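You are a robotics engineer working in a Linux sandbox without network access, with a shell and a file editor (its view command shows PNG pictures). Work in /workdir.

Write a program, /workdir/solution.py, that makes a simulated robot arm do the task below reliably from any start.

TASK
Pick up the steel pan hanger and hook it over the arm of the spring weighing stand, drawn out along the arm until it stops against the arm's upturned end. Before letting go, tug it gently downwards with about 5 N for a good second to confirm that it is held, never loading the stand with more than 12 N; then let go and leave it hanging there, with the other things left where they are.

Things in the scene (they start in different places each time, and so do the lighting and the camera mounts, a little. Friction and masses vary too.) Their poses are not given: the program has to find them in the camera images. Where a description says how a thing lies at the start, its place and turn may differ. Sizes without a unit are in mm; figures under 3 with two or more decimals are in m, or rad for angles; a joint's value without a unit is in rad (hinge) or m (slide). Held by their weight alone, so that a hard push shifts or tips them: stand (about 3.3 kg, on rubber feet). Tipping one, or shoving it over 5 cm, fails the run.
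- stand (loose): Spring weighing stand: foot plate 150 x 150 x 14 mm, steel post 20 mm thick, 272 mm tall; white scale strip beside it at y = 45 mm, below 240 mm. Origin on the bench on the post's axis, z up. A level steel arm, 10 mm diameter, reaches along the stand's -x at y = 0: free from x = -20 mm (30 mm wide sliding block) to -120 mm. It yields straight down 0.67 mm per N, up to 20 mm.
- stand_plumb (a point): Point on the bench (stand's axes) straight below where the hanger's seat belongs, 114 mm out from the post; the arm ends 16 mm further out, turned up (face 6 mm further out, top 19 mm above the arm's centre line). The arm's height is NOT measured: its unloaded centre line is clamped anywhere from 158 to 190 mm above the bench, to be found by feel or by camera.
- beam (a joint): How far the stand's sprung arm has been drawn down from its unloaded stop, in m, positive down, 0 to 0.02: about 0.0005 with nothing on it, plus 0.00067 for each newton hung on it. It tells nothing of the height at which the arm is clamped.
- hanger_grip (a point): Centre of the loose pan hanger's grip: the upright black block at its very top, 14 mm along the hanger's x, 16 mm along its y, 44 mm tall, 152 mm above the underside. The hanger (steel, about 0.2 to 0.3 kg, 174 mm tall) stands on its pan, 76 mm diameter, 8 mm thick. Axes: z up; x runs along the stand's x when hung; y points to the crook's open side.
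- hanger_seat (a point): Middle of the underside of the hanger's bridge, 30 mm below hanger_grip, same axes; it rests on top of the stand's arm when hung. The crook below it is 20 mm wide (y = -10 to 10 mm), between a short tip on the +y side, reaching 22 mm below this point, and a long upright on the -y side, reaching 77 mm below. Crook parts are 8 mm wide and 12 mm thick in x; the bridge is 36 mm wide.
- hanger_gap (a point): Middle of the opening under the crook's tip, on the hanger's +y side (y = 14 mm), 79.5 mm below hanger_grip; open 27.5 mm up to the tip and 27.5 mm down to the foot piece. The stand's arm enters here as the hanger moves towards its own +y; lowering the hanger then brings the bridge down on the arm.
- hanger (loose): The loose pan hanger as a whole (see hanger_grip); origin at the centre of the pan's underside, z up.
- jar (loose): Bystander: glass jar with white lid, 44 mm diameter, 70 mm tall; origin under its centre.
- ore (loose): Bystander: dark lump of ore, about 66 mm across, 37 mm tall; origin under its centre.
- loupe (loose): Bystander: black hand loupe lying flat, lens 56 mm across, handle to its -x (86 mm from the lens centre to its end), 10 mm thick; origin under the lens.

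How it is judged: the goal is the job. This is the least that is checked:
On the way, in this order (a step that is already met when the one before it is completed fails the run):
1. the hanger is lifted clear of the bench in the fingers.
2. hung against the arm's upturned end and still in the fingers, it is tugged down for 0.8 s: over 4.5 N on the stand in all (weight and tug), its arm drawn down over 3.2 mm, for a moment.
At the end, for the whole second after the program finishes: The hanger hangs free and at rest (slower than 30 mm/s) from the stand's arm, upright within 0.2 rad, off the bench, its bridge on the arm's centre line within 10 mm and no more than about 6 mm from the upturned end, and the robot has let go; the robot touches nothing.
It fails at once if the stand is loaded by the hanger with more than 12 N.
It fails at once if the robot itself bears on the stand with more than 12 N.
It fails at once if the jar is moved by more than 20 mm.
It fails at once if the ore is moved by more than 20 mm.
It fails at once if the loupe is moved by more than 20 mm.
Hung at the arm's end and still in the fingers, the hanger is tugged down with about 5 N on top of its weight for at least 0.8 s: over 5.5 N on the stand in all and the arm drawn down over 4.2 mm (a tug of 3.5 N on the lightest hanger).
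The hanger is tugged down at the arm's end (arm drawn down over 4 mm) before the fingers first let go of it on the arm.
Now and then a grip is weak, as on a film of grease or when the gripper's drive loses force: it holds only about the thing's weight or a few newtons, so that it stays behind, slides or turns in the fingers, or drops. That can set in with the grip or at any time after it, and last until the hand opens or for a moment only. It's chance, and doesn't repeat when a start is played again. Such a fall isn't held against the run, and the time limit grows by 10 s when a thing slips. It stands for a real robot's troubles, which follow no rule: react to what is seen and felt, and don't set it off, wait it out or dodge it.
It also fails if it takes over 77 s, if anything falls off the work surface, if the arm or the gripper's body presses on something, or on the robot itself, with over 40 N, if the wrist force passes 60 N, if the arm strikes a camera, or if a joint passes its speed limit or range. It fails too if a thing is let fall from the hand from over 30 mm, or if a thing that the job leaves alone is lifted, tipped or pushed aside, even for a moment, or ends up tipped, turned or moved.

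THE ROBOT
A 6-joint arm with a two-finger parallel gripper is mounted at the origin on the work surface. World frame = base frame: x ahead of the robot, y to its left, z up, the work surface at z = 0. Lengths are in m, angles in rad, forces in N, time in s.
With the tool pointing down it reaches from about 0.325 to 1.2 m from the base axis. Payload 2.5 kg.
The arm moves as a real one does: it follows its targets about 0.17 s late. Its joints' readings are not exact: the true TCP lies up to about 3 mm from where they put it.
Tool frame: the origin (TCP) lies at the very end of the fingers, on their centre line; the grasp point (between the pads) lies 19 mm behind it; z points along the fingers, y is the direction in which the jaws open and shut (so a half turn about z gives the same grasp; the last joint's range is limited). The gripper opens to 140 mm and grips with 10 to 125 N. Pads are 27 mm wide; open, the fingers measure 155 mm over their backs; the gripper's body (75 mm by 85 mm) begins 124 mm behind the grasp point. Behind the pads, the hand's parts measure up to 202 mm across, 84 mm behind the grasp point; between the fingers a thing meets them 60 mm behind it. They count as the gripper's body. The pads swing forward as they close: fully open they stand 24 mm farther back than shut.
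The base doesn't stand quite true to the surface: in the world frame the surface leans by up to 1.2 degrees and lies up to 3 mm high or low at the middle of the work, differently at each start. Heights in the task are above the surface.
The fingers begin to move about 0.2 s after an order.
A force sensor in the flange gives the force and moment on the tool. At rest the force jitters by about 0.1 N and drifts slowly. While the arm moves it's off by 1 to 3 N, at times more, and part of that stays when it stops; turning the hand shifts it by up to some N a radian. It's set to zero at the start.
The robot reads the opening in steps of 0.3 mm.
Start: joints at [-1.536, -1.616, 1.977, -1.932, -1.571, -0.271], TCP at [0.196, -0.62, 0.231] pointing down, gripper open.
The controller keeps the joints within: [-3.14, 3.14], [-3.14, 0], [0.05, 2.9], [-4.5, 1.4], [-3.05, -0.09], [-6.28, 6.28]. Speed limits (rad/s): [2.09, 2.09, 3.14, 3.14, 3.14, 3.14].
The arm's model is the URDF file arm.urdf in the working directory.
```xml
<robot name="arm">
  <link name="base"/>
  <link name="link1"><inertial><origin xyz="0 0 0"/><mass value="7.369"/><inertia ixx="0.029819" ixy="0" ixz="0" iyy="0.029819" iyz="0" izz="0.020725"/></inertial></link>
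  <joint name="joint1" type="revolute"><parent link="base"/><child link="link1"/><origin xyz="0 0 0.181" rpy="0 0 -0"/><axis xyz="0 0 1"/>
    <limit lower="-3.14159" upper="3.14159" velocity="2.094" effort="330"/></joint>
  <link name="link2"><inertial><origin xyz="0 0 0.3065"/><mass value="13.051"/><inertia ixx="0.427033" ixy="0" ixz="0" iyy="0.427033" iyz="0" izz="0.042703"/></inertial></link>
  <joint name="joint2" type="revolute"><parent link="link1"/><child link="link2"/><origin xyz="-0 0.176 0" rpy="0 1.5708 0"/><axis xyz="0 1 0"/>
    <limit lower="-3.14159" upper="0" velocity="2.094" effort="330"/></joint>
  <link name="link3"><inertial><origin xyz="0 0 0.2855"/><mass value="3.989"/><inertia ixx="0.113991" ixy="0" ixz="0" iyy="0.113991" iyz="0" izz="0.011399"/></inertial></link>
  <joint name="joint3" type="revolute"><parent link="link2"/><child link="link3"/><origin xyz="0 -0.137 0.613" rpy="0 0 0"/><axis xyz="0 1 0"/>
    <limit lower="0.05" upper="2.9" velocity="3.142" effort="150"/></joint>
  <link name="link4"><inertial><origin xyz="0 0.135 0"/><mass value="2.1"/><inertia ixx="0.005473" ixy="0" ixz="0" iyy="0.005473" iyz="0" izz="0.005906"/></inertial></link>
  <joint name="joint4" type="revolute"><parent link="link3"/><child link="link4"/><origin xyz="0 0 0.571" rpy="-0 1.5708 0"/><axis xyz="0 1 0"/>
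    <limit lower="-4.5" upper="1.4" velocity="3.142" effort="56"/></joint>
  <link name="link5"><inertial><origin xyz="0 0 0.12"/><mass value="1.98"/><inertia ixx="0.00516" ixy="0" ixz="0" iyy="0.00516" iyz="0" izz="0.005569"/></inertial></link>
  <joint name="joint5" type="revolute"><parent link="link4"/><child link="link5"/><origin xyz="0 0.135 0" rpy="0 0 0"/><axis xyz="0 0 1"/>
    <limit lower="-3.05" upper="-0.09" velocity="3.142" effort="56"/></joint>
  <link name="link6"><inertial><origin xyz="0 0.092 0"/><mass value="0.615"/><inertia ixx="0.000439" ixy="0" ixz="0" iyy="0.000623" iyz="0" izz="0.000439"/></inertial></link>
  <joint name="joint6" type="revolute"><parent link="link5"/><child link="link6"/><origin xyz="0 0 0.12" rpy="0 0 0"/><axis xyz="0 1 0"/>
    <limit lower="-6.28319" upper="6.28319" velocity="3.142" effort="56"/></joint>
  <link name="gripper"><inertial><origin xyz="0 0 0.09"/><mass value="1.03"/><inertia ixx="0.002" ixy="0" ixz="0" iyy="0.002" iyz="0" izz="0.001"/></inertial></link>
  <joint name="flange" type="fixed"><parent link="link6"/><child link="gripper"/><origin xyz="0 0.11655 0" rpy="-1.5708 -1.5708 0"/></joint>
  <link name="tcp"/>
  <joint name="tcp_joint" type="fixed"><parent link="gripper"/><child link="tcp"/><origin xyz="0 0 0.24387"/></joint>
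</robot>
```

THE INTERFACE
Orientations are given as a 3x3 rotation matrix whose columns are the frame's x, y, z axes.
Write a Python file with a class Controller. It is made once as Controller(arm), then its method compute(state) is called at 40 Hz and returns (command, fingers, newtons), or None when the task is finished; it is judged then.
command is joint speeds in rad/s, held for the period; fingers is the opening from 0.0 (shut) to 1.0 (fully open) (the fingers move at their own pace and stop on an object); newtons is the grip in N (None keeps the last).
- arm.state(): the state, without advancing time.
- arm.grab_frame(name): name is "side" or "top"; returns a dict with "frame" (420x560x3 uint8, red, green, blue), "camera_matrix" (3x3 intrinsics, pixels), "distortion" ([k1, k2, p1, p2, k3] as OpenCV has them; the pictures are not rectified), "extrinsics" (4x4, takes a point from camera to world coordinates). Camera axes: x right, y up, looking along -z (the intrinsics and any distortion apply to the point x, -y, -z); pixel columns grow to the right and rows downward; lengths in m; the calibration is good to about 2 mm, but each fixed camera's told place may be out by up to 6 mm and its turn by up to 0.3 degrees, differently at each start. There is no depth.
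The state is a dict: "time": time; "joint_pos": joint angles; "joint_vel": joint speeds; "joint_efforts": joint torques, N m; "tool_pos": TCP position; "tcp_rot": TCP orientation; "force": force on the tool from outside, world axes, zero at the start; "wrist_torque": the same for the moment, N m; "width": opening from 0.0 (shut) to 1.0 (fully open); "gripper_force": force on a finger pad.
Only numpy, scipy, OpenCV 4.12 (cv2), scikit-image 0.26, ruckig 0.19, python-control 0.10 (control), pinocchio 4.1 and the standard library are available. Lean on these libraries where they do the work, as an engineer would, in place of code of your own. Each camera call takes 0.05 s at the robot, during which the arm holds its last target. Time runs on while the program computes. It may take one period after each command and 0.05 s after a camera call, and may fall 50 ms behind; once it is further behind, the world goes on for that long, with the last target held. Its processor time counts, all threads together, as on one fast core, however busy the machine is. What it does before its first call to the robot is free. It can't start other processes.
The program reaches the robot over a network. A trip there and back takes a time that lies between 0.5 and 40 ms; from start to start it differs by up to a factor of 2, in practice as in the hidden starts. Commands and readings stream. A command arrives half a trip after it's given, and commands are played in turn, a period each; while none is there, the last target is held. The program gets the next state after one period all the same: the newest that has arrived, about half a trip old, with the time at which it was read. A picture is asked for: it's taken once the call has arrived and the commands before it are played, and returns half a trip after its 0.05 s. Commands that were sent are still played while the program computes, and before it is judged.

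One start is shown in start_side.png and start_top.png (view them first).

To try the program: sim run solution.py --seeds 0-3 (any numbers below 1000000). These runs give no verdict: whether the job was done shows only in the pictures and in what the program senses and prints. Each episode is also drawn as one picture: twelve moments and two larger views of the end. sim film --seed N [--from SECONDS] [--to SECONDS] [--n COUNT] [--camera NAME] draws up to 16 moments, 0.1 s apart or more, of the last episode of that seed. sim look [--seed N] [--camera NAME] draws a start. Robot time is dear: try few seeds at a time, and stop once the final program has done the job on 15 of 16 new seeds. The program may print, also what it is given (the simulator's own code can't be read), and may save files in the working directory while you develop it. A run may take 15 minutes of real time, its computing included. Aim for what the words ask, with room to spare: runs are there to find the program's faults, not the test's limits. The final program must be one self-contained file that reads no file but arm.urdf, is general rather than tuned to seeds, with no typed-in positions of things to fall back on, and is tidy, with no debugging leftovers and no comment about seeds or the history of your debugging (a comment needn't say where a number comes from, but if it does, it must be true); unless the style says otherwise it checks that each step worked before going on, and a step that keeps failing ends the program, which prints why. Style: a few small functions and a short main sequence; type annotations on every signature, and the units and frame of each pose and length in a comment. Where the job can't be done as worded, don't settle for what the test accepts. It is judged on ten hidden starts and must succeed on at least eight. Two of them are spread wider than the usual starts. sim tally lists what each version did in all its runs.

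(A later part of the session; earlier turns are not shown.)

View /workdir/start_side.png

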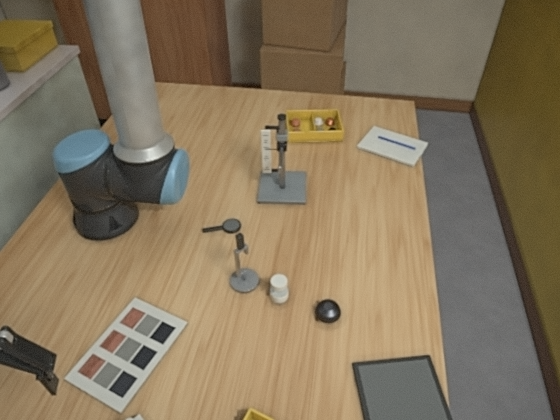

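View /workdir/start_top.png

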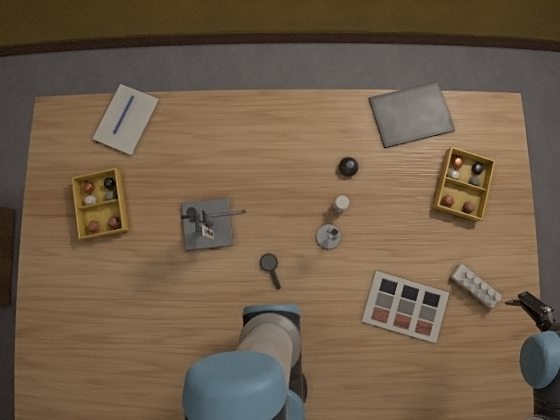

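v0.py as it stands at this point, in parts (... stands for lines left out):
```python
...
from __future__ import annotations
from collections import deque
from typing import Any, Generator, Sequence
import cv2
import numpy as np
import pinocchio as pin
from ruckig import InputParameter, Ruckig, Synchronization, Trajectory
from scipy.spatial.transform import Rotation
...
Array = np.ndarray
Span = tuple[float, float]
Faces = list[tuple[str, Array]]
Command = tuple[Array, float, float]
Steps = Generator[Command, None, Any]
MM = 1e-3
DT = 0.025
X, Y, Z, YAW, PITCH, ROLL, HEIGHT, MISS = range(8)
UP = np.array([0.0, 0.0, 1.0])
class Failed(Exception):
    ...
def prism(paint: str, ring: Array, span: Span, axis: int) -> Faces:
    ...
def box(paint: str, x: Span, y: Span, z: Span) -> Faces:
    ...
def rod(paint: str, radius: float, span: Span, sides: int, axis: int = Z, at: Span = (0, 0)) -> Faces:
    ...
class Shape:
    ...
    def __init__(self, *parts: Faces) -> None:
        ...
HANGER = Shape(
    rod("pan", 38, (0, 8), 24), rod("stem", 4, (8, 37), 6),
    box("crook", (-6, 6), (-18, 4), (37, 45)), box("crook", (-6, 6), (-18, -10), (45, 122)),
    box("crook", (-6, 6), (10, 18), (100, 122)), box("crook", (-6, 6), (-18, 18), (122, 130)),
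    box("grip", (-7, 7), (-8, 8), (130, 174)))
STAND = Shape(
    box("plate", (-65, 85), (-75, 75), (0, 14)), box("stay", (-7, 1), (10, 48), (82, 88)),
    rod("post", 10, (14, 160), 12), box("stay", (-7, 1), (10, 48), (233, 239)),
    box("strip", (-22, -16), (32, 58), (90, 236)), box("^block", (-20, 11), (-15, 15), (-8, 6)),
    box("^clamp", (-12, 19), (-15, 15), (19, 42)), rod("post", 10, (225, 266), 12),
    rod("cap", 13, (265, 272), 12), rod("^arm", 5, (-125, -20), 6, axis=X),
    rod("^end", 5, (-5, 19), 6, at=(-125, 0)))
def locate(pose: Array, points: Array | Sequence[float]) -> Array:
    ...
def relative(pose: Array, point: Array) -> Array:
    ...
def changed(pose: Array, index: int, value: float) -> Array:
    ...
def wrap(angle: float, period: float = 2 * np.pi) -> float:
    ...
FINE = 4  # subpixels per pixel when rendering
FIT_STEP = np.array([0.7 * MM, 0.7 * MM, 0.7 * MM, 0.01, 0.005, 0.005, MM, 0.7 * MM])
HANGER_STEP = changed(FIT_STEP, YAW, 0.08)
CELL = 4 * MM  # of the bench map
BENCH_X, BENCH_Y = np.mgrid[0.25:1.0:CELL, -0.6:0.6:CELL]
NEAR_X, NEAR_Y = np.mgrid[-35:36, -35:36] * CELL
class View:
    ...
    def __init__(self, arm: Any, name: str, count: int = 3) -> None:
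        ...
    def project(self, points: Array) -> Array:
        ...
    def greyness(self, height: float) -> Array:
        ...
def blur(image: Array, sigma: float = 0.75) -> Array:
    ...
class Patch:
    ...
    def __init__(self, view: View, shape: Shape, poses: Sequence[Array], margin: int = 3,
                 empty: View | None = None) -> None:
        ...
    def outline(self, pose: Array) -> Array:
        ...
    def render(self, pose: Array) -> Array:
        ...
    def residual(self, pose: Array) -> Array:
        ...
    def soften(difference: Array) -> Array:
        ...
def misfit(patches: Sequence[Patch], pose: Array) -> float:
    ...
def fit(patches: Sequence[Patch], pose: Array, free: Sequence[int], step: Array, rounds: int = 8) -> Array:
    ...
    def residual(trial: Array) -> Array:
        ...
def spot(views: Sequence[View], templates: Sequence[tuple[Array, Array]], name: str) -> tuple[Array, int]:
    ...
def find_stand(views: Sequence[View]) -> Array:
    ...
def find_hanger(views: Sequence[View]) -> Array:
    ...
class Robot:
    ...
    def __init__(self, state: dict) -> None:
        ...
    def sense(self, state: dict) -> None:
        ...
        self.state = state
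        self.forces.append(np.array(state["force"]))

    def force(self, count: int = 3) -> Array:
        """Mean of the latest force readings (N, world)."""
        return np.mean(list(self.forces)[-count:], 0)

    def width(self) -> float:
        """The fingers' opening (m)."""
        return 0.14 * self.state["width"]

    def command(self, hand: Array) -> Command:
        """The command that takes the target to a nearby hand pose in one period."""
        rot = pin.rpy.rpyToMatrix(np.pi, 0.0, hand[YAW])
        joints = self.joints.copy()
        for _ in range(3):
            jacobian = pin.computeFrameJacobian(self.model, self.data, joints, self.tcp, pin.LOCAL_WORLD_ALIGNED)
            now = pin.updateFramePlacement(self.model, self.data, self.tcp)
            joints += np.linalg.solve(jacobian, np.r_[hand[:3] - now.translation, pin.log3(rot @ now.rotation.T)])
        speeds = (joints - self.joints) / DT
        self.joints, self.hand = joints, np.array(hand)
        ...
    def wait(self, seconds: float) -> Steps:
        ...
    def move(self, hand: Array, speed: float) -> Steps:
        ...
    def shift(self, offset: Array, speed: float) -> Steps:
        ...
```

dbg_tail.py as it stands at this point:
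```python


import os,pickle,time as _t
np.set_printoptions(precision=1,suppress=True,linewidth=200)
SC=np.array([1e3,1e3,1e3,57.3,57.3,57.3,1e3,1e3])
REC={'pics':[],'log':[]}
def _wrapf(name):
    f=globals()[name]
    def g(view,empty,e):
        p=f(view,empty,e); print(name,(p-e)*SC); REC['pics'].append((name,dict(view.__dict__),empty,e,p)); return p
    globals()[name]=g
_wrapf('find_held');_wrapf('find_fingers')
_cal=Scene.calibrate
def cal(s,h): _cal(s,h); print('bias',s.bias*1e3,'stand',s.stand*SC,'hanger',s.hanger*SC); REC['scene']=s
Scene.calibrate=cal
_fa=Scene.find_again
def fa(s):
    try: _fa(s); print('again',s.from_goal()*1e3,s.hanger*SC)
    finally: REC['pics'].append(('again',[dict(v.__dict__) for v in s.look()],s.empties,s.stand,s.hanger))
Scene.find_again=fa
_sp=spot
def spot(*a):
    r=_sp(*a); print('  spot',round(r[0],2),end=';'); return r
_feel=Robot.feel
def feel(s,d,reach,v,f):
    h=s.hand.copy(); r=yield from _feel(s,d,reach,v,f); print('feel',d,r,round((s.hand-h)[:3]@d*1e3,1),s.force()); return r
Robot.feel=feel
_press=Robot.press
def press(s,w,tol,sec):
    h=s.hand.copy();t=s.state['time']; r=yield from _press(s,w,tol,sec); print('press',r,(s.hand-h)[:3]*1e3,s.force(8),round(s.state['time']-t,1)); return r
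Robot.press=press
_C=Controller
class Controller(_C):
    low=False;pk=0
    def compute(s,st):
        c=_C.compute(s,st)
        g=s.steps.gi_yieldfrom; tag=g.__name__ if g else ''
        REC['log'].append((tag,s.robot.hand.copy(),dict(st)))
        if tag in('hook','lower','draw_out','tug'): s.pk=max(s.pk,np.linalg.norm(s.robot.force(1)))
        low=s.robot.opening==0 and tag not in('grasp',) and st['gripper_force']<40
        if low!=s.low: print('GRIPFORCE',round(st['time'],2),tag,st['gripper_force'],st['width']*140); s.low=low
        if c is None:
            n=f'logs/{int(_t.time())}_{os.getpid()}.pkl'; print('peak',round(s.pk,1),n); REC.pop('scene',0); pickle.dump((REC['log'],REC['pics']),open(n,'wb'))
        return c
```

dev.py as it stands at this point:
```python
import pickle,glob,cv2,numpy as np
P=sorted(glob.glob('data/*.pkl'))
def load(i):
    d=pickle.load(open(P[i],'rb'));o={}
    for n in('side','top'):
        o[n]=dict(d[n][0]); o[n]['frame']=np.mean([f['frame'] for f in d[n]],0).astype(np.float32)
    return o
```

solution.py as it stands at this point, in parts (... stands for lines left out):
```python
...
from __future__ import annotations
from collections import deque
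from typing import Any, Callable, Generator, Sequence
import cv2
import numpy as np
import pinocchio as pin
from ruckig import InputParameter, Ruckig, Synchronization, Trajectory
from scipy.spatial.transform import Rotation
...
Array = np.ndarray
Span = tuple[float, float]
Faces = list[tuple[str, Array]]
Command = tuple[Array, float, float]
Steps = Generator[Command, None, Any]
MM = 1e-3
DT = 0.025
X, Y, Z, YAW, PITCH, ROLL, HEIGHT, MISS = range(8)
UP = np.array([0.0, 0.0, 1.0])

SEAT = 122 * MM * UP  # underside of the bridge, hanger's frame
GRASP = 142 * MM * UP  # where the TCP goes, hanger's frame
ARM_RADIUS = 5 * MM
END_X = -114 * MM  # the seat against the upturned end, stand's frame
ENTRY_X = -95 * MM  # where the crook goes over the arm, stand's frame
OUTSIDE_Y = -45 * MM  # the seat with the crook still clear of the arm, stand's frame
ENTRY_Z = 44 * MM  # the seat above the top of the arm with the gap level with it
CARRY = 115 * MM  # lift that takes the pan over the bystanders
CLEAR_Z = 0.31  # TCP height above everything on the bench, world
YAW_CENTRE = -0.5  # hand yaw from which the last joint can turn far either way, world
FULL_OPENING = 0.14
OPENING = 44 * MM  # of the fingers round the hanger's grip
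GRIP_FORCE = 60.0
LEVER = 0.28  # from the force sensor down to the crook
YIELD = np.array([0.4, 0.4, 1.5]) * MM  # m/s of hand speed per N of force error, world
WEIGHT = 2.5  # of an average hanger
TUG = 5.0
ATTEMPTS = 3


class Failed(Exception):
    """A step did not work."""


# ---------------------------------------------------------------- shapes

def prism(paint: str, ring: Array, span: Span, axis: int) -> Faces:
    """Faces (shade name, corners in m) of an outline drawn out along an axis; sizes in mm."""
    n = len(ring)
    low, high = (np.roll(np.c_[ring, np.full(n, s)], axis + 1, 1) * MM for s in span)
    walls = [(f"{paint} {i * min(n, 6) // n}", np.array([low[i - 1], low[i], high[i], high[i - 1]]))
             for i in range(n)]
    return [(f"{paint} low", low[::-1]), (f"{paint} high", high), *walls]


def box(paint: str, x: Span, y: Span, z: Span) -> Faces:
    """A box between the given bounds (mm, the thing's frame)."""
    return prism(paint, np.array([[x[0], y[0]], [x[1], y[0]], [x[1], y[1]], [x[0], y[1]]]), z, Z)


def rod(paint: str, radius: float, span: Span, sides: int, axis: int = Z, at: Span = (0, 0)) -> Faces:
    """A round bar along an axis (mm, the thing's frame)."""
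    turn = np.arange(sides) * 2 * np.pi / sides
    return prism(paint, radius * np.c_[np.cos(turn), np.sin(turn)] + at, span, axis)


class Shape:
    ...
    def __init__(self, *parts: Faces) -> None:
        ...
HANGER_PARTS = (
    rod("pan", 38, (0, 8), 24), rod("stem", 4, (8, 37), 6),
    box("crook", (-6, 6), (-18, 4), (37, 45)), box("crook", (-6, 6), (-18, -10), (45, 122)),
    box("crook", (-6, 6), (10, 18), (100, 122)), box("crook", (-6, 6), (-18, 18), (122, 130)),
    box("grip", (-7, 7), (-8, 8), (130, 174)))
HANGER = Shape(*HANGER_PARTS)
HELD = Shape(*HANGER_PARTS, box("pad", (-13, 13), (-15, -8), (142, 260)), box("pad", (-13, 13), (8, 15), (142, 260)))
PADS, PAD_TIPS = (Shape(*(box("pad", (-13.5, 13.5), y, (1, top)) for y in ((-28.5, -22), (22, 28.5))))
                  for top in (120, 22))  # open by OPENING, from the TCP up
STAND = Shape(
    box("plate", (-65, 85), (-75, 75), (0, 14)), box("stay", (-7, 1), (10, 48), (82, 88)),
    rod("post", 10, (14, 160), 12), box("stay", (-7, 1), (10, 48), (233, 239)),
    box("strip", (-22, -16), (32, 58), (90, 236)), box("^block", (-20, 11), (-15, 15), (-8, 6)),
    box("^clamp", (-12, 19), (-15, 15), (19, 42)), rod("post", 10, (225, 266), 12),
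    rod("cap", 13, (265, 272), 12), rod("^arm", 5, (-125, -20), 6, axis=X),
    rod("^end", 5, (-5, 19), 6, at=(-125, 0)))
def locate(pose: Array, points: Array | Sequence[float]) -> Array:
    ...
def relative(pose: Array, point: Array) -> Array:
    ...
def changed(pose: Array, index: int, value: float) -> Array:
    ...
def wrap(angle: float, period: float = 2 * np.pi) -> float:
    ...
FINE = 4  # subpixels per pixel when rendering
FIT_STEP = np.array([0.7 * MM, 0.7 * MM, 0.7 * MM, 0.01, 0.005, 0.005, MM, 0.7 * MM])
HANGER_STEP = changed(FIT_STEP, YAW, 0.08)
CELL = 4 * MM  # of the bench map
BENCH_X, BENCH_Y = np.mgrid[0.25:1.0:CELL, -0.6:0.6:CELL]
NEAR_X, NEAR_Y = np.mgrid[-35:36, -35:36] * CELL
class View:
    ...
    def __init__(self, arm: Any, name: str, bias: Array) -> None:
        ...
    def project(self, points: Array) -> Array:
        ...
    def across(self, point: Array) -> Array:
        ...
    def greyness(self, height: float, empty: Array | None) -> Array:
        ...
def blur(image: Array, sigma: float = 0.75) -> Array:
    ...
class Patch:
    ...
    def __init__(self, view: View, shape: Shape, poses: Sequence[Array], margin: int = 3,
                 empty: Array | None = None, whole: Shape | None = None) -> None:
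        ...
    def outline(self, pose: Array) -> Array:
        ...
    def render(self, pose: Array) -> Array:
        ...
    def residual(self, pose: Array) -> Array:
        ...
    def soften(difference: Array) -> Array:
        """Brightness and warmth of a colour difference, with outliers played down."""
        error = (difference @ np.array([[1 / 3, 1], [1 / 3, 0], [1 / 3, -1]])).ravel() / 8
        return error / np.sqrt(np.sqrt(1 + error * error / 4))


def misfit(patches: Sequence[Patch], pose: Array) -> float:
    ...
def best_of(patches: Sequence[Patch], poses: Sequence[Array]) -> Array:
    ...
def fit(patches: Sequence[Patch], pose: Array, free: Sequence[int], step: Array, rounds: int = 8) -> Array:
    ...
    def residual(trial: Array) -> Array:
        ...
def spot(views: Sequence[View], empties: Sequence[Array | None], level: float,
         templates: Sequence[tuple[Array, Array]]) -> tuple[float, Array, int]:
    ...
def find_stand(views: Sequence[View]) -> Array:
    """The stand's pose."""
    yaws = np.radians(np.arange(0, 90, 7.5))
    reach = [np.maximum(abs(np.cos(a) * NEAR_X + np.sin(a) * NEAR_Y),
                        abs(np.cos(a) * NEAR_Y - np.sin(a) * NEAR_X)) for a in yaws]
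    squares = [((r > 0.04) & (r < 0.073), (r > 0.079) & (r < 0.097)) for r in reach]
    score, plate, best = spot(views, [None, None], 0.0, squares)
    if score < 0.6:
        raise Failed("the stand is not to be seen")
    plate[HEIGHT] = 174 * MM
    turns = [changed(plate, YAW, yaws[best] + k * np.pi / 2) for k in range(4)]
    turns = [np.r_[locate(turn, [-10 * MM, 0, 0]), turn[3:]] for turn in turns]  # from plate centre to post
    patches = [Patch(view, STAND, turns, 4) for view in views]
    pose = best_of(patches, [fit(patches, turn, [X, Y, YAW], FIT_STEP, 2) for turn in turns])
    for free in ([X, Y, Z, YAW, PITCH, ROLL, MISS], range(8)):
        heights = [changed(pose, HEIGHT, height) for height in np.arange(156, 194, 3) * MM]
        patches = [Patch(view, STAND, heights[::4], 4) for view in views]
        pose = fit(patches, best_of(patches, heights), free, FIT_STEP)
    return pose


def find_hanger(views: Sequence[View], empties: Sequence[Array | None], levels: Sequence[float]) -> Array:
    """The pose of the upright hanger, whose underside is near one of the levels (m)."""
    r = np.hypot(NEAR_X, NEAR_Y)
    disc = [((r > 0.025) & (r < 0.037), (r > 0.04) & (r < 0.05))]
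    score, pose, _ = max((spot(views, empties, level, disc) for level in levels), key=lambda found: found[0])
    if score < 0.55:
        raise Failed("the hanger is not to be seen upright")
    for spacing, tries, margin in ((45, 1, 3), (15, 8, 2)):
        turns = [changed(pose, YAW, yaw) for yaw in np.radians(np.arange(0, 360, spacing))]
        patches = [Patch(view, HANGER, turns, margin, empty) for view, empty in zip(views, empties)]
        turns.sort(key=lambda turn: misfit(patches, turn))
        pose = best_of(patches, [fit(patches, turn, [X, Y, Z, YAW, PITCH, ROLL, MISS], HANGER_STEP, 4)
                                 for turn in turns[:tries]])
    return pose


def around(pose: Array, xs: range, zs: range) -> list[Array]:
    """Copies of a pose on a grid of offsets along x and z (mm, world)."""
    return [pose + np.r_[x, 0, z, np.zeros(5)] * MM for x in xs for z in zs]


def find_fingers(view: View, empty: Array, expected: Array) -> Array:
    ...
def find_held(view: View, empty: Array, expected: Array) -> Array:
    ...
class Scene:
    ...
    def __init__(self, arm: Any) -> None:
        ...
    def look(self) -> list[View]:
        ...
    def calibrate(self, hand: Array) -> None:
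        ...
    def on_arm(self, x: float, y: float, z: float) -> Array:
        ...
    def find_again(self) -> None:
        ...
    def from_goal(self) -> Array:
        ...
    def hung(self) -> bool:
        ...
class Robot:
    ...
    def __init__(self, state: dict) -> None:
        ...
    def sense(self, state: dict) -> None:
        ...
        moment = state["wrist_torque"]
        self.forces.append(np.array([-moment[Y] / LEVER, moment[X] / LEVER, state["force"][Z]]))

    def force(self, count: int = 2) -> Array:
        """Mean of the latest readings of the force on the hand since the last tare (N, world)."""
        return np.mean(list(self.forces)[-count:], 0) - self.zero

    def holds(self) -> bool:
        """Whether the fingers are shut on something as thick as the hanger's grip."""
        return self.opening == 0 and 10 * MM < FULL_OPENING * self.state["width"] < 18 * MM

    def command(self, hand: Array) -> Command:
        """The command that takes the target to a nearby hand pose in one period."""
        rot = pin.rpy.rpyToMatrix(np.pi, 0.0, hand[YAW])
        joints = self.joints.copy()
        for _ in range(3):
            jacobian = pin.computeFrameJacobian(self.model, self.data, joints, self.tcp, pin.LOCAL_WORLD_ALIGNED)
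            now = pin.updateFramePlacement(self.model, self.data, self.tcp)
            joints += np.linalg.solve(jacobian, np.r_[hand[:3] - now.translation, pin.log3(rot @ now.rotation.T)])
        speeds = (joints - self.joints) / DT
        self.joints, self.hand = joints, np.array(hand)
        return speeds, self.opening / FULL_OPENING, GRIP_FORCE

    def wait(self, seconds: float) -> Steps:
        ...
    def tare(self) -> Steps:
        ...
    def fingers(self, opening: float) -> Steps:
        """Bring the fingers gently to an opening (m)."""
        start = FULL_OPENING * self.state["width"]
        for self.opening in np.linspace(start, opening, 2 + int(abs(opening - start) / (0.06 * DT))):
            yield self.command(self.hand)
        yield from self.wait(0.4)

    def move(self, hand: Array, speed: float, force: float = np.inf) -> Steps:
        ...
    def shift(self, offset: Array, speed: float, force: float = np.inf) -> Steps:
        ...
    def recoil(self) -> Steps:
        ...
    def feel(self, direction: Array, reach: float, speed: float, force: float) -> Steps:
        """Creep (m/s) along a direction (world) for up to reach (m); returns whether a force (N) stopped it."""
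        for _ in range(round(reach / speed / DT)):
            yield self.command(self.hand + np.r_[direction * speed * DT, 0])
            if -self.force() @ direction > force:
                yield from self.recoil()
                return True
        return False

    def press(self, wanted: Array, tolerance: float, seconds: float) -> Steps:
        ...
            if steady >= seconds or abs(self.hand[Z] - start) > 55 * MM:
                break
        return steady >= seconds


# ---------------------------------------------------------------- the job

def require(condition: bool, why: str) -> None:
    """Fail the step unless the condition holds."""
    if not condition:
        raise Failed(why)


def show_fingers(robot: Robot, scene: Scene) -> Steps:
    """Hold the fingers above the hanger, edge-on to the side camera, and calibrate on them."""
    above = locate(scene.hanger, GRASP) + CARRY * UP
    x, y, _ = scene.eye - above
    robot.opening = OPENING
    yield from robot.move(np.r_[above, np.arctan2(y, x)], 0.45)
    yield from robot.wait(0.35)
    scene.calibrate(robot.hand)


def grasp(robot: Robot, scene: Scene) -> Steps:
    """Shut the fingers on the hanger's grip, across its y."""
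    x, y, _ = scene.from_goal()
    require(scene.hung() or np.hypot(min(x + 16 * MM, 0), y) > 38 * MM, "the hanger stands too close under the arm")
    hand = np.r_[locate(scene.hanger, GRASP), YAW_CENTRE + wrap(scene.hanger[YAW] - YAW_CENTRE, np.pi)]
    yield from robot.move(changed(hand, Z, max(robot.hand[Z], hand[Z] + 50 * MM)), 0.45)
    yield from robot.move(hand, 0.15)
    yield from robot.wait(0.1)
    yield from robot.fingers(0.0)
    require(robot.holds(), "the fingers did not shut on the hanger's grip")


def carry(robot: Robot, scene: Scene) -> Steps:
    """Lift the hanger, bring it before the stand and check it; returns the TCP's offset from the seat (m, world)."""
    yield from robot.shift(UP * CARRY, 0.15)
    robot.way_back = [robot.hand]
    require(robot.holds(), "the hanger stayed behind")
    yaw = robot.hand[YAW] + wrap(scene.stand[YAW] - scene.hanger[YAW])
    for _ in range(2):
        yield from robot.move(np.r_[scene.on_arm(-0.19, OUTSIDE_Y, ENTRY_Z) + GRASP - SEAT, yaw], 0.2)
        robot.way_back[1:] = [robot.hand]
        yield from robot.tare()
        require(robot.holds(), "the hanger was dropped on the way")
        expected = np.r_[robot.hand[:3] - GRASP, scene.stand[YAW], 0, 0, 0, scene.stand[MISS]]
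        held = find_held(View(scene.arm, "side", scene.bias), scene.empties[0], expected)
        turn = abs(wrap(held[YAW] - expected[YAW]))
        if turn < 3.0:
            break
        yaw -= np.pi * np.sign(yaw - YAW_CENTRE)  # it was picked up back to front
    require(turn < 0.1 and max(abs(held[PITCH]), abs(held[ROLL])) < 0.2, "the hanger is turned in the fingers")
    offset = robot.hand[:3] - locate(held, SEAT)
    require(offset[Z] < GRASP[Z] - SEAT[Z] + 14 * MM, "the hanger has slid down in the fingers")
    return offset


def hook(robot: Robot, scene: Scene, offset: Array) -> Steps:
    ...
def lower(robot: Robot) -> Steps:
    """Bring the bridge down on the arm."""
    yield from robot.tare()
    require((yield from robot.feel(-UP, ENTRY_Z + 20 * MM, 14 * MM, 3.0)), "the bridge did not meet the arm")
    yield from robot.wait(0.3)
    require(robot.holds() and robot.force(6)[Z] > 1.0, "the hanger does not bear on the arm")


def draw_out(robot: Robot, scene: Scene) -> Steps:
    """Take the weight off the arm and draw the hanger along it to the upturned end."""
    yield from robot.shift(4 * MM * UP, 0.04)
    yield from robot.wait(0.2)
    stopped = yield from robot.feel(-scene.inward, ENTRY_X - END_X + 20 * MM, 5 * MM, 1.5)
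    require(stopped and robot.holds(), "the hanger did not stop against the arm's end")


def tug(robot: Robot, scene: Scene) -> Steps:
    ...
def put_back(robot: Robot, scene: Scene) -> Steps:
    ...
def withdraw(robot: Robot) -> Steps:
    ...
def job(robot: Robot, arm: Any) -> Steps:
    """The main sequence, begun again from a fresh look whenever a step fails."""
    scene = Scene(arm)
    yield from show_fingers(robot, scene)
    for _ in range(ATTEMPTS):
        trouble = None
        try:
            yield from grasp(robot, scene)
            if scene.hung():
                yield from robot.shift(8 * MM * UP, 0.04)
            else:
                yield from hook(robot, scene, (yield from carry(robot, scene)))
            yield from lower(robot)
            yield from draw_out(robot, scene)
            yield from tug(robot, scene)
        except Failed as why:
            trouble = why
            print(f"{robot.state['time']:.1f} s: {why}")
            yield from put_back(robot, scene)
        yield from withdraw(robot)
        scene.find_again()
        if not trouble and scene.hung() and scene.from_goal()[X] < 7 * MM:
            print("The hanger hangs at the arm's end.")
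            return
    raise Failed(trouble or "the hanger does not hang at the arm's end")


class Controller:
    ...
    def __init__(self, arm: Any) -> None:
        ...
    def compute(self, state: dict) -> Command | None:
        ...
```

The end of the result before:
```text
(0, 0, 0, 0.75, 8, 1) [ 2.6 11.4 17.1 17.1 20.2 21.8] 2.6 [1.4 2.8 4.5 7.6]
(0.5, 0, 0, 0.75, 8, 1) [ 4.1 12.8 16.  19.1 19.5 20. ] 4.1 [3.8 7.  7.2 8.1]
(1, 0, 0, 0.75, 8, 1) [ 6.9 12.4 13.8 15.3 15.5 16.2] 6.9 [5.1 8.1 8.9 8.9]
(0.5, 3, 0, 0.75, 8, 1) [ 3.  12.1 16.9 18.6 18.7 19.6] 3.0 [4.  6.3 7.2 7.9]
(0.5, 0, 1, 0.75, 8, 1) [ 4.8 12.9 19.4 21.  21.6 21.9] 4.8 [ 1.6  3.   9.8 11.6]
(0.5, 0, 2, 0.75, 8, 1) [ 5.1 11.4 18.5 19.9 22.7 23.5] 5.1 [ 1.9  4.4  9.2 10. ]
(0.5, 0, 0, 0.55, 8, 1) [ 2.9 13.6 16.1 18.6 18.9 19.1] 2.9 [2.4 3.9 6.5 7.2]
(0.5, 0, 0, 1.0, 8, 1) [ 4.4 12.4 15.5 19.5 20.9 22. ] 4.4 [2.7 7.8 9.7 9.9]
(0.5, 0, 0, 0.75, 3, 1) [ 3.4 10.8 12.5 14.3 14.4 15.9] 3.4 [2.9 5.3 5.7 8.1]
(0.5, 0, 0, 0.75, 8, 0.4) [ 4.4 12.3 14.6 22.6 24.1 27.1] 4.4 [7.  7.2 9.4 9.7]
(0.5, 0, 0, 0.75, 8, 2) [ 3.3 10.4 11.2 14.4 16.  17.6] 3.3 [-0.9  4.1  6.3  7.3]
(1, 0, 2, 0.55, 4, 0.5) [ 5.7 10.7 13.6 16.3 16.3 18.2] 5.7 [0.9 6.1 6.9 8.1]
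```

```bash
cd /workdir; cat > ed.py <<'E'
s=open('solution.py').read()
def rep(a,b):
    global s
    assert s.count(a)==1,(s.count(a),a); s=s.replace(a,b)
def between(a,b,new):
    global s
    i=s.index(a);j=s.index(b,i); s=s[:i]+new+s[j:]
def save(): open('solution.py','w').write(s); open('dbg.py','w').write(s+open('dbg_tail.py').read())
E
python - <<'E'
from ed import *
between('def box(','def rod(','''def box(paint: str, x: Span, y: Span, z: Span) -> Faces:
    """A box between the given bounds (mm, the thing's frame), trimmed by what the renderer spills."""
    (x0, x1), (y0, y1) = np.array([x, y]) + [0.7, -0.7]
    return prism(paint, np.array([[x0, y0], [x1, y0], [x1, y1], [x0, y1]]), z, Z)


''')
rep("((-28.5, -22), (22, 28.5))","((-29, -22), (22, 29))")
rep("[[1 / 3, 1], [1 / 3, 0], [1 / 3, -1]]","[[1 / 3, 0.5], [1 / 3, 0], [1 / 3, -0.5]]")
rep("ENTRY_X = -95","ENTRY_X = -99");rep("ENTRY_Z = 44","ENTRY_Z = 42")
rep("ATTEMPTS = 3\n","ATTEMPTS = 4\nLAST_START = 62.0  # no attempt begins later than this\n")
between("def find_hanger(","def around(",'''def fit_hanger(views: Sequence[View], empties: Sequence[Array | None], pose: Array, spacing: int,
               tries: int) -> tuple[float, Array]:
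    """Refine a pose from the best few of yaws so many degrees apart; also the share of misfit it leaves."""
    turns = [changed(pose, YAW, yaw) for yaw in np.radians(np.arange(0, 360, spacing))]
    patches = [Patch(view, HANGER, turns, 3, empty) for view, empty in zip(views, empties)]
    turns.sort(key=lambda turn: misfit(patches, turn))
    free = [X, Y, Z, YAW, PITCH, ROLL, MISS]
    pose = best_of(patches, [fit(patches, turn, free, HANGER_STEP, 4) for turn in turns[:tries]])
    without = sum(np.square(patch.soften(patch.seen - patch.behind)).sum() for patch in patches)
    return misfit(patches, pose) / without, pose


def find_hanger(views: Sequence[View], empties: Sequence[Array | None], levels: Sequence[float]) -> Array:
    """The pose of the upright hanger, whose underside is near one of the levels (m)."""
    r = np.hypot(NEAR_X, NEAR_Y)
    disc = [((r > 0.025) & (r < 0.037), (r > 0.04) & (r < 0.05))]
    rough = [fit_hanger(views, empties, spot(views, empties, level, disc)[1], 45, 2) for level in levels]
    left, pose = fit_hanger(views, empties, min(rough, key=lambda found: found[0])[1], 15, 8)
    require(left < 0.6 and max(abs(pose[PITCH]), abs(pose[ROLL])) < 0.3, "the hanger is not to be seen upright")
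    return pose


''')
rep('''    if score < 0.6:
        raise Failed("the stand is not to be seen")
''','''    require(score > 0.6, "the stand is not to be seen")
''')
between("def require(","def show_fingers","")
rep('''    """A step did not work."""
''','''    """A step did not work."""


def require(condition: bool, why: str) -> None:
    """Fail the step unless the condition holds."""
    if not condition:
        raise Failed(why)
''')
between("    def holds(","    def command(",'''    def width(self) -> float:
        """The fingers' opening as read (m); a firm grip reads about 2 mm less than the thing's size."""
        return FULL_OPENING * self.state["width"]

    def holds(self) -> bool:
        """Whether the fingers are shut on something about as thick as the hanger's grip."""
        return self.opening == 0 and 8 * MM < self.width() < 20 * MM

''')
rep('start = FULL_OPENING * self.state["width"]','start = self.width()')
rep('''            if -self.force() @ direction > force:
                yield from self.recoil()
                return True
''','''            ahead = -self.force() @ direction
            if ahead > force or np.linalg.norm(self.force() + ahead * direction) > 5.0:
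                yield from self.recoil()
                return ahead > force
''')
rep('''"""Creep (m/s) along a direction (world) for up to reach (m); returns whether a force (N) stopped it."""''','''"""Creep (m/s) along a direction (world) for up to reach (m); returns whether it met the force (N).

        A snag across the direction stops it too.
        """''')
between("def grasp(","def carry(",'''def grasp(robot: Robot, scene: Scene) -> Steps:
    """Shut the fingers squarely on the hanger's grip, across its y."""
    x, y, _ = scene.from_goal()
    require(scene.hung() or np.hypot(min(x + 16 * MM, 0), y) > 38 * MM, "the hanger stands too close under the arm")
    if scene.hung():
        scene.hanger[YAW] = scene.stand[YAW]
    for _ in range(3):
        hand = np.r_[locate(changed(scene.hanger, YAW, scene.hanger[YAW]), GRASP), YAW_CENTRE + wrap(scene.hanger[YAW] - YAW_CENTRE, np.pi)]
        yield from robot.move(changed(hand, Z, max(robot.hand[Z], hand[Z] + 50 * MM)), 0.45)
        yield from robot.move(hand, 0.15)
        yield from robot.wait(0.1)
        yield from robot.fingers(0.0)
        require(robot.holds(), "the fingers did not shut on the hanger's grip")
        if 12.7 * MM < robot.width() < 15.5 * MM or scene.hung():
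            return
        # Too wide is a grip across the block's diagonal, too narrow one across its x.
        scene.hanger = turned(scene.hanger, np.pi / 4 if robot.width() > 14 * MM else np.pi / 2)
        yield from robot.fingers(OPENING)
        yield from robot.shift(50 * MM * UP, 0.15)
    raise Failed("the grip does not sit square in the fingers")


'''.replace("changed(scene.hanger, YAW, scene.hanger[YAW])","scene.hanger"))
rep('''    if scene.hung():
        scene.hanger[YAW] = scene.stand[YAW]
''','''    if scene.hung():
        scene.hanger = turned(scene.hanger, scene.stand[YAW] - scene.hanger[YAW])
''')
rep("def wrap(",'''def turned(pose: Array, angle: float) -> Array:
    """A copy of a pose turned about the thing's own z."""
    rotation = Rotation.from_euler("ZYX", pose[YAW:HEIGHT]) * Rotation.from_rotvec(angle * UP)
    return np.r_[pose[:YAW], rotation.as_euler("ZYX"), pose[HEIGHT:]]


def wrap(''')
between("    offset = robot.hand[:3] - locate(held, SEAT)","def hook(",'''    # One camera can't tell lower from nearer: a small drop in the picture counts as nearer, the rest as slip.
    seat = locate(held, SEAT)
    drop = expected[Z] + SEAT[Z] - seat[Z]
    require(drop < 17 * MM, "the hanger has slid down in the fingers")
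    sight = seat - scene.eye
    return robot.hand[:3] - seat - sight * min(drop, 8 * MM) / sight[Z]


''')
between("def draw_out(","def tug(",'''def draw_out(robot: Robot, scene: Scene, offset: Array) -> Steps:
    """Draw the hanger along the arm to the upturned end. Offset: TCP from seat (m, world)."""
    def to_go() -> float:
        return max(relative(scene.stand, robot.hand[:3] - offset)[X] - END_X, 0.0)

    yield from robot.shift(4 * MM * UP, 0.04)  # takes the weight off the arm
    yield from robot.wait(0.2)
    touched = yield from robot.feel(-scene.inward, to_go() + 22 * MM, 5 * MM, 0.7)
    require(touched and robot.holds(), "the hanger did not meet the arm's end")
    # A light touch may be mere drag, and a weak grip gives way at the end: press on, but not far past it.
    yield from robot.feel(-scene.inward, to_go() + 4 * MM, 3 * MM, 2.0)
    require(robot.holds(), "the hanger slipped from the fingers on the arm")


''')
between("def job(","class Controller",'''def attempt(robot: Robot, scene: Scene) -> Steps:
    """Everything done with the hanger in the fingers, from wherever it was last seen."""
    yield from grasp(robot, scene)
    if scene.hung():
        offset = GRASP - SEAT
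        yield from robot.shift(8 * MM * UP, 0.04)
    else:
        offset = yield from carry(robot, scene)
        yield from hook(robot, scene, offset)
    yield from lower(robot)
    yield from draw_out(robot, scene, offset)
    yield from tug(robot, scene)


def job(robot: Robot, arm: Any) -> Steps:
    """The main sequence, begun again from a fresh look whenever a step fails."""
    scene = Scene(arm)
    yield from show_fingers(robot, scene)
    for _ in range(ATTEMPTS):
        try:
            yield from attempt(robot, scene)
            yield from withdraw(robot)
            scene.find_again()
            require(scene.hung() and scene.from_goal()[X] < 7 * MM, "the hanger does not hang at the arm's end")
            print("The hanger hangs at the arm's end.")
            return
        except Failed as why:
            print(f"{robot.state['time']:.1f} s: {why}")
        yield from put_back(robot, scene)
        yield from withdraw(robot)
        require(robot.state["time"] < LAST_START, "no time is left for another attempt")
        scene.find_again()
    raise Failed(f"{ATTEMPTS} attempts failed")


''')
save()
t=open('dbg_tail.py').read()
t=t.replace("g=s.steps.gi_yieldfrom; tag","g=s.steps.gi_yieldfrom\n        if g and g.__name__=='attempt': g=g.gi_yieldfrom\n        tag")
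t=t.replace("_feel=Robot","_fh=fit_hanger\ndef fit_hanger(*a):\n    r=_fh(*a); print(' left',round(r[0],2),end=';'); return r\n_fi=Robot.fingers\ndef fi(s,o):\n    yield from _fi(s,o)\n    if o==0: print('width',round(s.width()*1e3,1),round(s.state['gripper_force']))\nRobot.fingers=fi\n_feel=Robot")
open('dbg_tail.py','w').write(t);save()
E
OMP_NUM_THREADS=1 python - <<'E'
import pickle,glob
from dbg import *
class A:
    def __init__(s,p): s.d=pickle.load(open(p,'rb'));s.k=0
    def grab_frame(s,n): s.k+=1;return s.d[n][s.k%4]
for p in sorted(glob.glob('data/*.pkl')): s=Scene(A(p));print(s.hanger*SC,s.stand*SC)
E
sim run dbg.py --seeds 4-9
```

```text
  spot 0.94;  spot 0.84; left 0.19; left 0.19;[669.3  -6.3   0.7 165.   -0.6  -0.3   0.   -3.2] [670.1 216.    4.2  74.5  -0.1  -0.2 184.   -3.4]
  spot 0.92;  spot 0.87; left 0.15; left 0.16;[ 520.1 -248.8   -1.4  282.9    0.5    0.8    0.     0.6] [512.6 105.2   0.9  77.6  -0.8  -0.2 179.8   0.3]
  spot 0.93;  spot 0.88; left 0.13; left 0.13;[485.9 -72.2  -3.2 281.1  -0.7   0.5   0.    2.3] [636.7 131.7  -1.8  95.4   0.7  -0.5 162.3   0.7]
  spot 0.92;  spot 0.78; left 0.15; left 0.15;[ 485.1 -150.4   -1.7  301.7    1.8    1.2    0.     0.4] [602.3 308.    7.9  84.2  -0.8  -0.2 162.3  -0.3]
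  spot 0.93;  spot 0.91; left 0.14; left 0.13;[481.2   1.9   1.5  58.7   1.2   0.    0.    0.4] [585.5 204.4   0.9  77.4   0.5   0.6 180.6  -0.2]
  spot 0.93;  spot 0.87; left 0.16; left 0.17;[ 442.2 -305.8    7.3   26.9    0.3    0.8    0.     2.6] [606.2 270.2   5.9  87.2   0.1   0.1 190.9   3.2]
  spot 0.94;  spot 0.88; left 0.14; left 0.14;[ 485.7 -212.9   -0.2  153.5   -0.2   -1.     0.    -0.3] [628.3 243.5   9.3  82.6  -0.7  -0.  171.    0.1]
  spot 0.93;  spot 0.9; left 0.12; left 0.12;[ 460.1 -163.5   -5.1   94.1    0.1    0.7    0.    -1.1] [597.5 281.1  -8.2 101.4   0.5   0.  187.6  -2.2]
  spot 0.92;  spot 0.9; left 0.1; left 0.11;[ 543.7 -285.3   -0.3  208.7   -0.9   -0.2    0.    -4.7] [552.7 144.8  -2.6 101.3   0.5   0.7 183.   -6. ]
  spot 0.93;  spot 0.88; left 0.11; left 0.11;[ 497.  -195.     9.3  -17.5    1.5    0.4    0.     0.5] [573.1  75.6  12.5  79.   -0.4   0.6 176.1   0.7]
  spot 0.93;  spot 0.86; left 0.16; left 0.15;[483.3 -92.2  -1.6 240.3  -0.7   0.4   0.    3.8] [497.7 189.6  -0.7  76.1   0.6  -0.4 166.9   3.9]
  spot 0.92;  spot 0.91; left 0.11; left 0.12;[ 610.7 -288.     0.9  211.2    0.2    1.4    0.    -2.2] [524.6 165.6  -2.6  81.3   1.4  -1.  171.8  -3.6]
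  spot 0.93;  spot 0.81; left 0.13; left 0.14;[577.1  -6.6  -0.  340.4   0.9   0.2   0.   -3.8] [582.  256.2   1.3  83.1   0.4   1.  165.   -3.8]
  spot 0.94;  spot 0.89; left 0.14; left 0.14;[ 423.5 -192.7  -11.9  319.    -0.9    0.1    0.    -1.1] [530.2 289.3 -15.7 104.    1.7   0.1 183.1  -1.4]
  spot 0.92;  spot 0.9; left 0.13; left 0.13;[ 477.6 -169.6   -8.7  182.4    0.1   -1.1    0.    -0.4] [576.  281.3  -2.5  76.2  -0.3   0.2 180.7  -0.1]
  spot 0.91;  spot 0.93; left 0.16; left 0.16;[ 599.1 -345.6    4.6  117.9    0.6    0.7    0.     2.6] [643.6  82.1   0.3  86.7   1.3  -0.  182.2   1.6]
  spot 0.93;  spot 0.88; left 0.17; left 0.17;[ 415.1 -383.5  -13.6   31.5   -1.    -0.4    0.     0.3] [658.8  99.7  -3.4  87.4  -0.1  -0.1 165.8   1.4]
  spot 0.91;  spot 0.9; left 0.17; left 0.17;[ 425.7 -293.8    0.5  115.7    0.5   -1.1    0.    -0.8] [622.9 198.6  12.1  77.   -0.5  -0.9 190.6   0.8]
  spot 0.9;  spot 0.86; left 0.18; left 0.18;[ 543.3 -160.2  -10.4   31.4   -0.7   -0.2    0.    -1.8] [650.2 264.4  -1.3  77.1   0.3  -0.8 172.9  -0.9]
  spot 0.94;  spot 0.87; left 0.13; left 0.13;[ 450.4 -333.5  -14.8  316.     0.    -1.2    0.     0. ] [611.8 158.8 -17.7 107.    0.1   0.7 174.    0.6]
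seed 4: ran (59.37 s, 5.34 s of it while the program computed)
  peaks (forces smoothed over 0.04 s; joint_speed as a share of its limit): {'wrist_N': 5.0, 'joint_speed': 0.58}
  printed:
      spot 0.93;  spot 0.91; left 0.14; left 0.14;find_fingers [-3.6  0.  -1.4  0.   0.   0.   0.   0. ]
    bias [-2.7 -2.9  1. ] stand [588.2 207.1  -0.   77.5   0.5   0.6 181.2   0.1] hanger [483.5   4.    1.   57.    1.5   0.1   0.    0.4]
    width 15.6 12
    width 17.6 58
    width 12.0 58
    22.4 s: the grip does not sit square in the fingers
      spot 0.89; left 0.15;  spot 0.45; left 0.16; left 0.15;again [-103.5   58.8  -65.8] [482.4   6.    1.   48.2   1.7   0.3   0.   -0.2]
    width 14.3 59
    find_held [ 0.9  0.  -5.6  0.   3.6 -2.2  0.   0. ]
    feel [-1.   0.2  0. ] True 8.6 [ 1.7 -0.5 -0.5]
    feel [-0. -0. -1.] True 48.8 [-0.9 -0.   4.4]
    feel [-0.2 -1.   0. ] True 14.0 [ 0.5  1.9 -0.7]
    feel [-0.2 -1.   0. ] True 0.3 [ 0.7  2.4 -0.7]
    press True [-0.4  0.2 -6.8] [0.  0.5 7.2] 2.5
    press True [0.3 0.2 3.5] [0.4 0.1 2.9] 1.3
      spot 0.41; left 0.27;  spot 0.67; left 0.2; left 0.2;again [ 2.   2.2 -6.2] [563.1  98.8  59.   80.2   0.4   0.4   0.    0.8]
    The hanger hangs at the arm's end.
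    peak 7.9 logs/1799221576_25653.pkl
seed 5: ran (36.26 s, 3.68 s of it while the program computed)
  peaks (forces smoothed over 0.04 s; joint_speed as a share of its limit): {'wrist_N': 4.13, 'joint_speed': 0.59}
  printed:
      spot 0.92;  spot 0.78; left 0.15; left 0.15;find_fingers [-1.6  0.   1.5  0.   0.   0.   0.   0. ]
    bias [-1.3 -0.9  2.4] stand [603.7 308.9   5.5  84.1  -0.9  -0.3 162.2  -0.3] hanger [ 486.6 -148.5   -5.4  301.5    1.6    1.1    0.    -0. ]
    width 14.0 58
    find_held [-1.4  0.   2.1  0.   0.  -0.3  0.   0. ]
    feel [-1.   0.1 -0. ] True 9.5 [ 1.9 -0.3  0.2]
    feel [-0. -0. -1.] True 47.2 [-0.4 -0.3  3.7]
    feel [-0.1 -1.  -0. ] True 12.3 [ 0.2  1.6 -0.2]
    feel [-0.1 -1.  -0. ] True 0.3 [0.6 2.6 0. ]
    press True [-0.4  0.7 -7.9] [-0.1  0.5  7.4] 2.7
    press True [0.2 0.1 3.7] [0.5 0.2 3.1] 1.1
      spot 0.62; left 0.32;  spot 0.67; left 0.32; left 0.33;again [ 0.   1.8 -3.7] [588.4 192.4  45.2  94.5   0.4   0.4   0.   -0.2]
    The hanger hangs at the arm's end.
    peak 7.7 logs/1799221535_25655.pkl
seed 6: ran (37.51 s, 3.88 s of it while the program computed)
  peaks (forces smoothed over 0.04 s; joint_speed as a share of its limit): {'wrist_N': 4.2, 'joint_speed': 0.58}
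  printed:
      spot 0.93;  spot 0.87; left 0.16; left 0.17;find_fingers [0.4 0.  4.6 0.  0.  0.  0.  0. ]
    bias [ 1.  -1.4  6.5] stand [605.  271.5  -0.1  87.3   0.1   0.2 190.6   3.2] hanger [ 441.2 -304.3    1.1   26.5    0.3    0.9    0.     2.7]
    width 14.0 58
    GRIPFORCE 10.51 carry 37.385213971138 14.624999999999998
    GRIPFORCE 10.81 carry 65.25083541870117 13.649999999999999
    find_held [ 0.1  0.  -6.2  0.   1.8 -1.4  0.   0. ]
    feel [-1.  0.  0.] True 9.3 [ 2.2 -0.1  0. ]
    feel [-0. -0. -1.] True 42.2 [-0.5 -0.2  3.7]
    feel [-0. -1.  0.] True 16.4 [0.2 2.3 0.3]
    feel [-0. -1.  0.] True 0.2 [0.4 2.8 0.3]
    press True [-0.4  0.6 -8. ] [-0.   0.4  7.4] 2.7
    press True [0.2 0.2 3.6] [0.4 0.3 2.9] 1.3
      spot 0.4; left 0.34;  spot 0.76; left 0.19; left 0.22;again [ 0.7 -0.1 -0.5] [599.4 159.6  73.2  81.   -0.3   0.5   0.    3.5]
    The hanger hangs at the arm's end.
    peak 7.8 logs/1799221538_25658.pkl
seed 7: ran (36.55 s, 3.68 s of it while the program computed)
  peaks (forces smoothed over 0.04 s; joint_speed as a share of its limit): {'wrist_N': 5.17, 'joint_speed': 0.59}
  printed:
      spot 0.94;  spot 0.88; left 0.14; left 0.14;find_fingers [-2.8  0.   2.1  0.   0.   0.   0.   0. ]
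    bias [-2.3 -1.9  4.2] stand [630.6 245.7   4.8  82.5  -0.7  -0.  170.4   0. ] hanger [ 488.  -211.    -4.3  154.2   -0.2   -1.     0.    -0.3]
    width 14.0 58
    find_held [-1.   0.   1.2  0.  -1.1 -0.7  0.   0. ]
    feel [-1.   0.1 -0. ] True 10.5 [ 2.3 -0.2 -0.2]
    feel [-0. -0. -1.] True 46.1 [-0.7 -0.1  3.5]
    feel [-0.1 -1.  -0. ] True 14.1 [ 0.3  1.9 -0.1]
    feel [-0.1 -1.  -0. ] True 0.3 [0.6 2.2 0.3]
    press True [-0.4  0.5 -8.1] [-0.1  0.5  7.5] 2.8
    press True [0.2 0.2 4.2] [0.4 0.2 2.6] 1.3
      spot 0.54; left 0.21;  spot 0.75; left 0.21; left 0.23;again [ 1.   2.3 -3.7] [615.  133.   53.1  81.3  -0.6  -0.7   0.   -0.3]
    The hanger hangs at the arm's end.
    peak 7.7 logs/1799221531_25659.pkl
seed 8: ran (34.44 s, 2.19 s of it while the program computed)
  peaks (forces smoothed over 0.04 s; joint_speed as a share of its limit): {'wrist_N': 4.01, 'joint_speed': 0.6}
  printed:
      spot 0.93;  spot 0.9; left 0.12; left 0.12;find_fingers [-0.2  0.  -7.4  0.   0.   0.   0.   0. ]
    bias [ 0.  -0.7 -6.6] stand [597.1 282.4  -1.6 101.5   0.4   0.1 187.7  -2.1] hanger [ 459.9 -162.9    1.9   96.     0.     0.8    0.    -1. ]
    width 13.7 59
    find_held [ 0.2  0.  -1.2  0.   0.3  0.5  0.   0. ]
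    feel [-1.  -0.2  0. ] True 7.7 [ 2.   0.3 -0.7]
    feel [-0. -0. -1.] True 44.0 [-0.6 -0.1  4. ]
    feel [ 0.2 -1.   0. ] True 16.8 [-0.3  1.7  1.2]
    feel [ 0.2 -1.   0. ] True 0.3 [-0.2  2.   1.3]
    press True [-0.6  0.4 -7.8] [-0.1  0.3  7.4] 2.8
    press True [0.2 0.2 3.8] [0.4 0.4 2.7] 1.2
      spot 0.42; left 6.2;  spot 0.58; left 0.26; left 0.27;again [ 1.1  0.4 -3.1] [616.6 169.2  66.8  84.3   1.9   1.    0.   -0.8]
    The hanger hangs at the arm's end.
    peak 7.7 logs/1799221602_29263.pkl
seed 9: ran (36.05 s, 3.27 s of it while the program computed)
  peaks (forces smoothed over 0.04 s; joint_speed as a share of its limit): {'wrist_N': 4.11, 'joint_speed': 0.61}
  printed:
      spot 0.92;  spot 0.9; left 0.1; left 0.11;find_fingers [3.7 0.  1.4 0.  0.  0.  0.  0. ]
    bias [ 2.9  2.2 -1.5] stand [549.4 142.3  -1.4 101.4   0.6   0.9 182.8  -6. ] hanger [ 540.8 -287.3    1.   208.6   -0.8   -0.2    0.    -4.8]
    width 14.0 58
    find_held [-2.8  0.   1.   0.  -0.8  0.6  0.   0. ]
    feel [-1.  -0.2  0. ] True 8.3 [ 1.8  0.3 -0.3]
    feel [-0. -0. -1.] True 46.8 [-0.9  0.   4.5]
    feel [ 0.2 -1.   0. ] True 14.5 [-0.4  2.2  0.8]
    feel [ 0.2 -1.   0. ] True 0.2 [-0.2  2.5  0.4]
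    press True [-0.6  0.3 -7.5] [-0.2  0.5  7.6] 2.7
    press True [0.3 0.2 3.8] [0.4 0.1 2.6] 1.4
      spot 0.49; left 0.23;  spot 0.72; left 0.17; left 0.17;again [ 0.2  2.3 -4.4] [570.9  32.1  61.1 100.7   0.2   0.5   0.   -5.4]
    The hanger hangs at the arm's end.
    peak 7.9 logs/1799221609_29527.pkl
seed 4 drawn, picture: /workdir/pics/film_33_4.png
seed 5 drawn, picture: /workdir/pics/film_33_5.png
seed 6 drawn, picture: /workdir/pics/film_33_6.png
seed 7 drawn, picture: /workdir/pics/film_33_7.png
seed 8 drawn, picture: /workdir/pics/film_33_8.png
seed 9 drawn, picture: /workdir/pics/film_33_9.png
6 run
```

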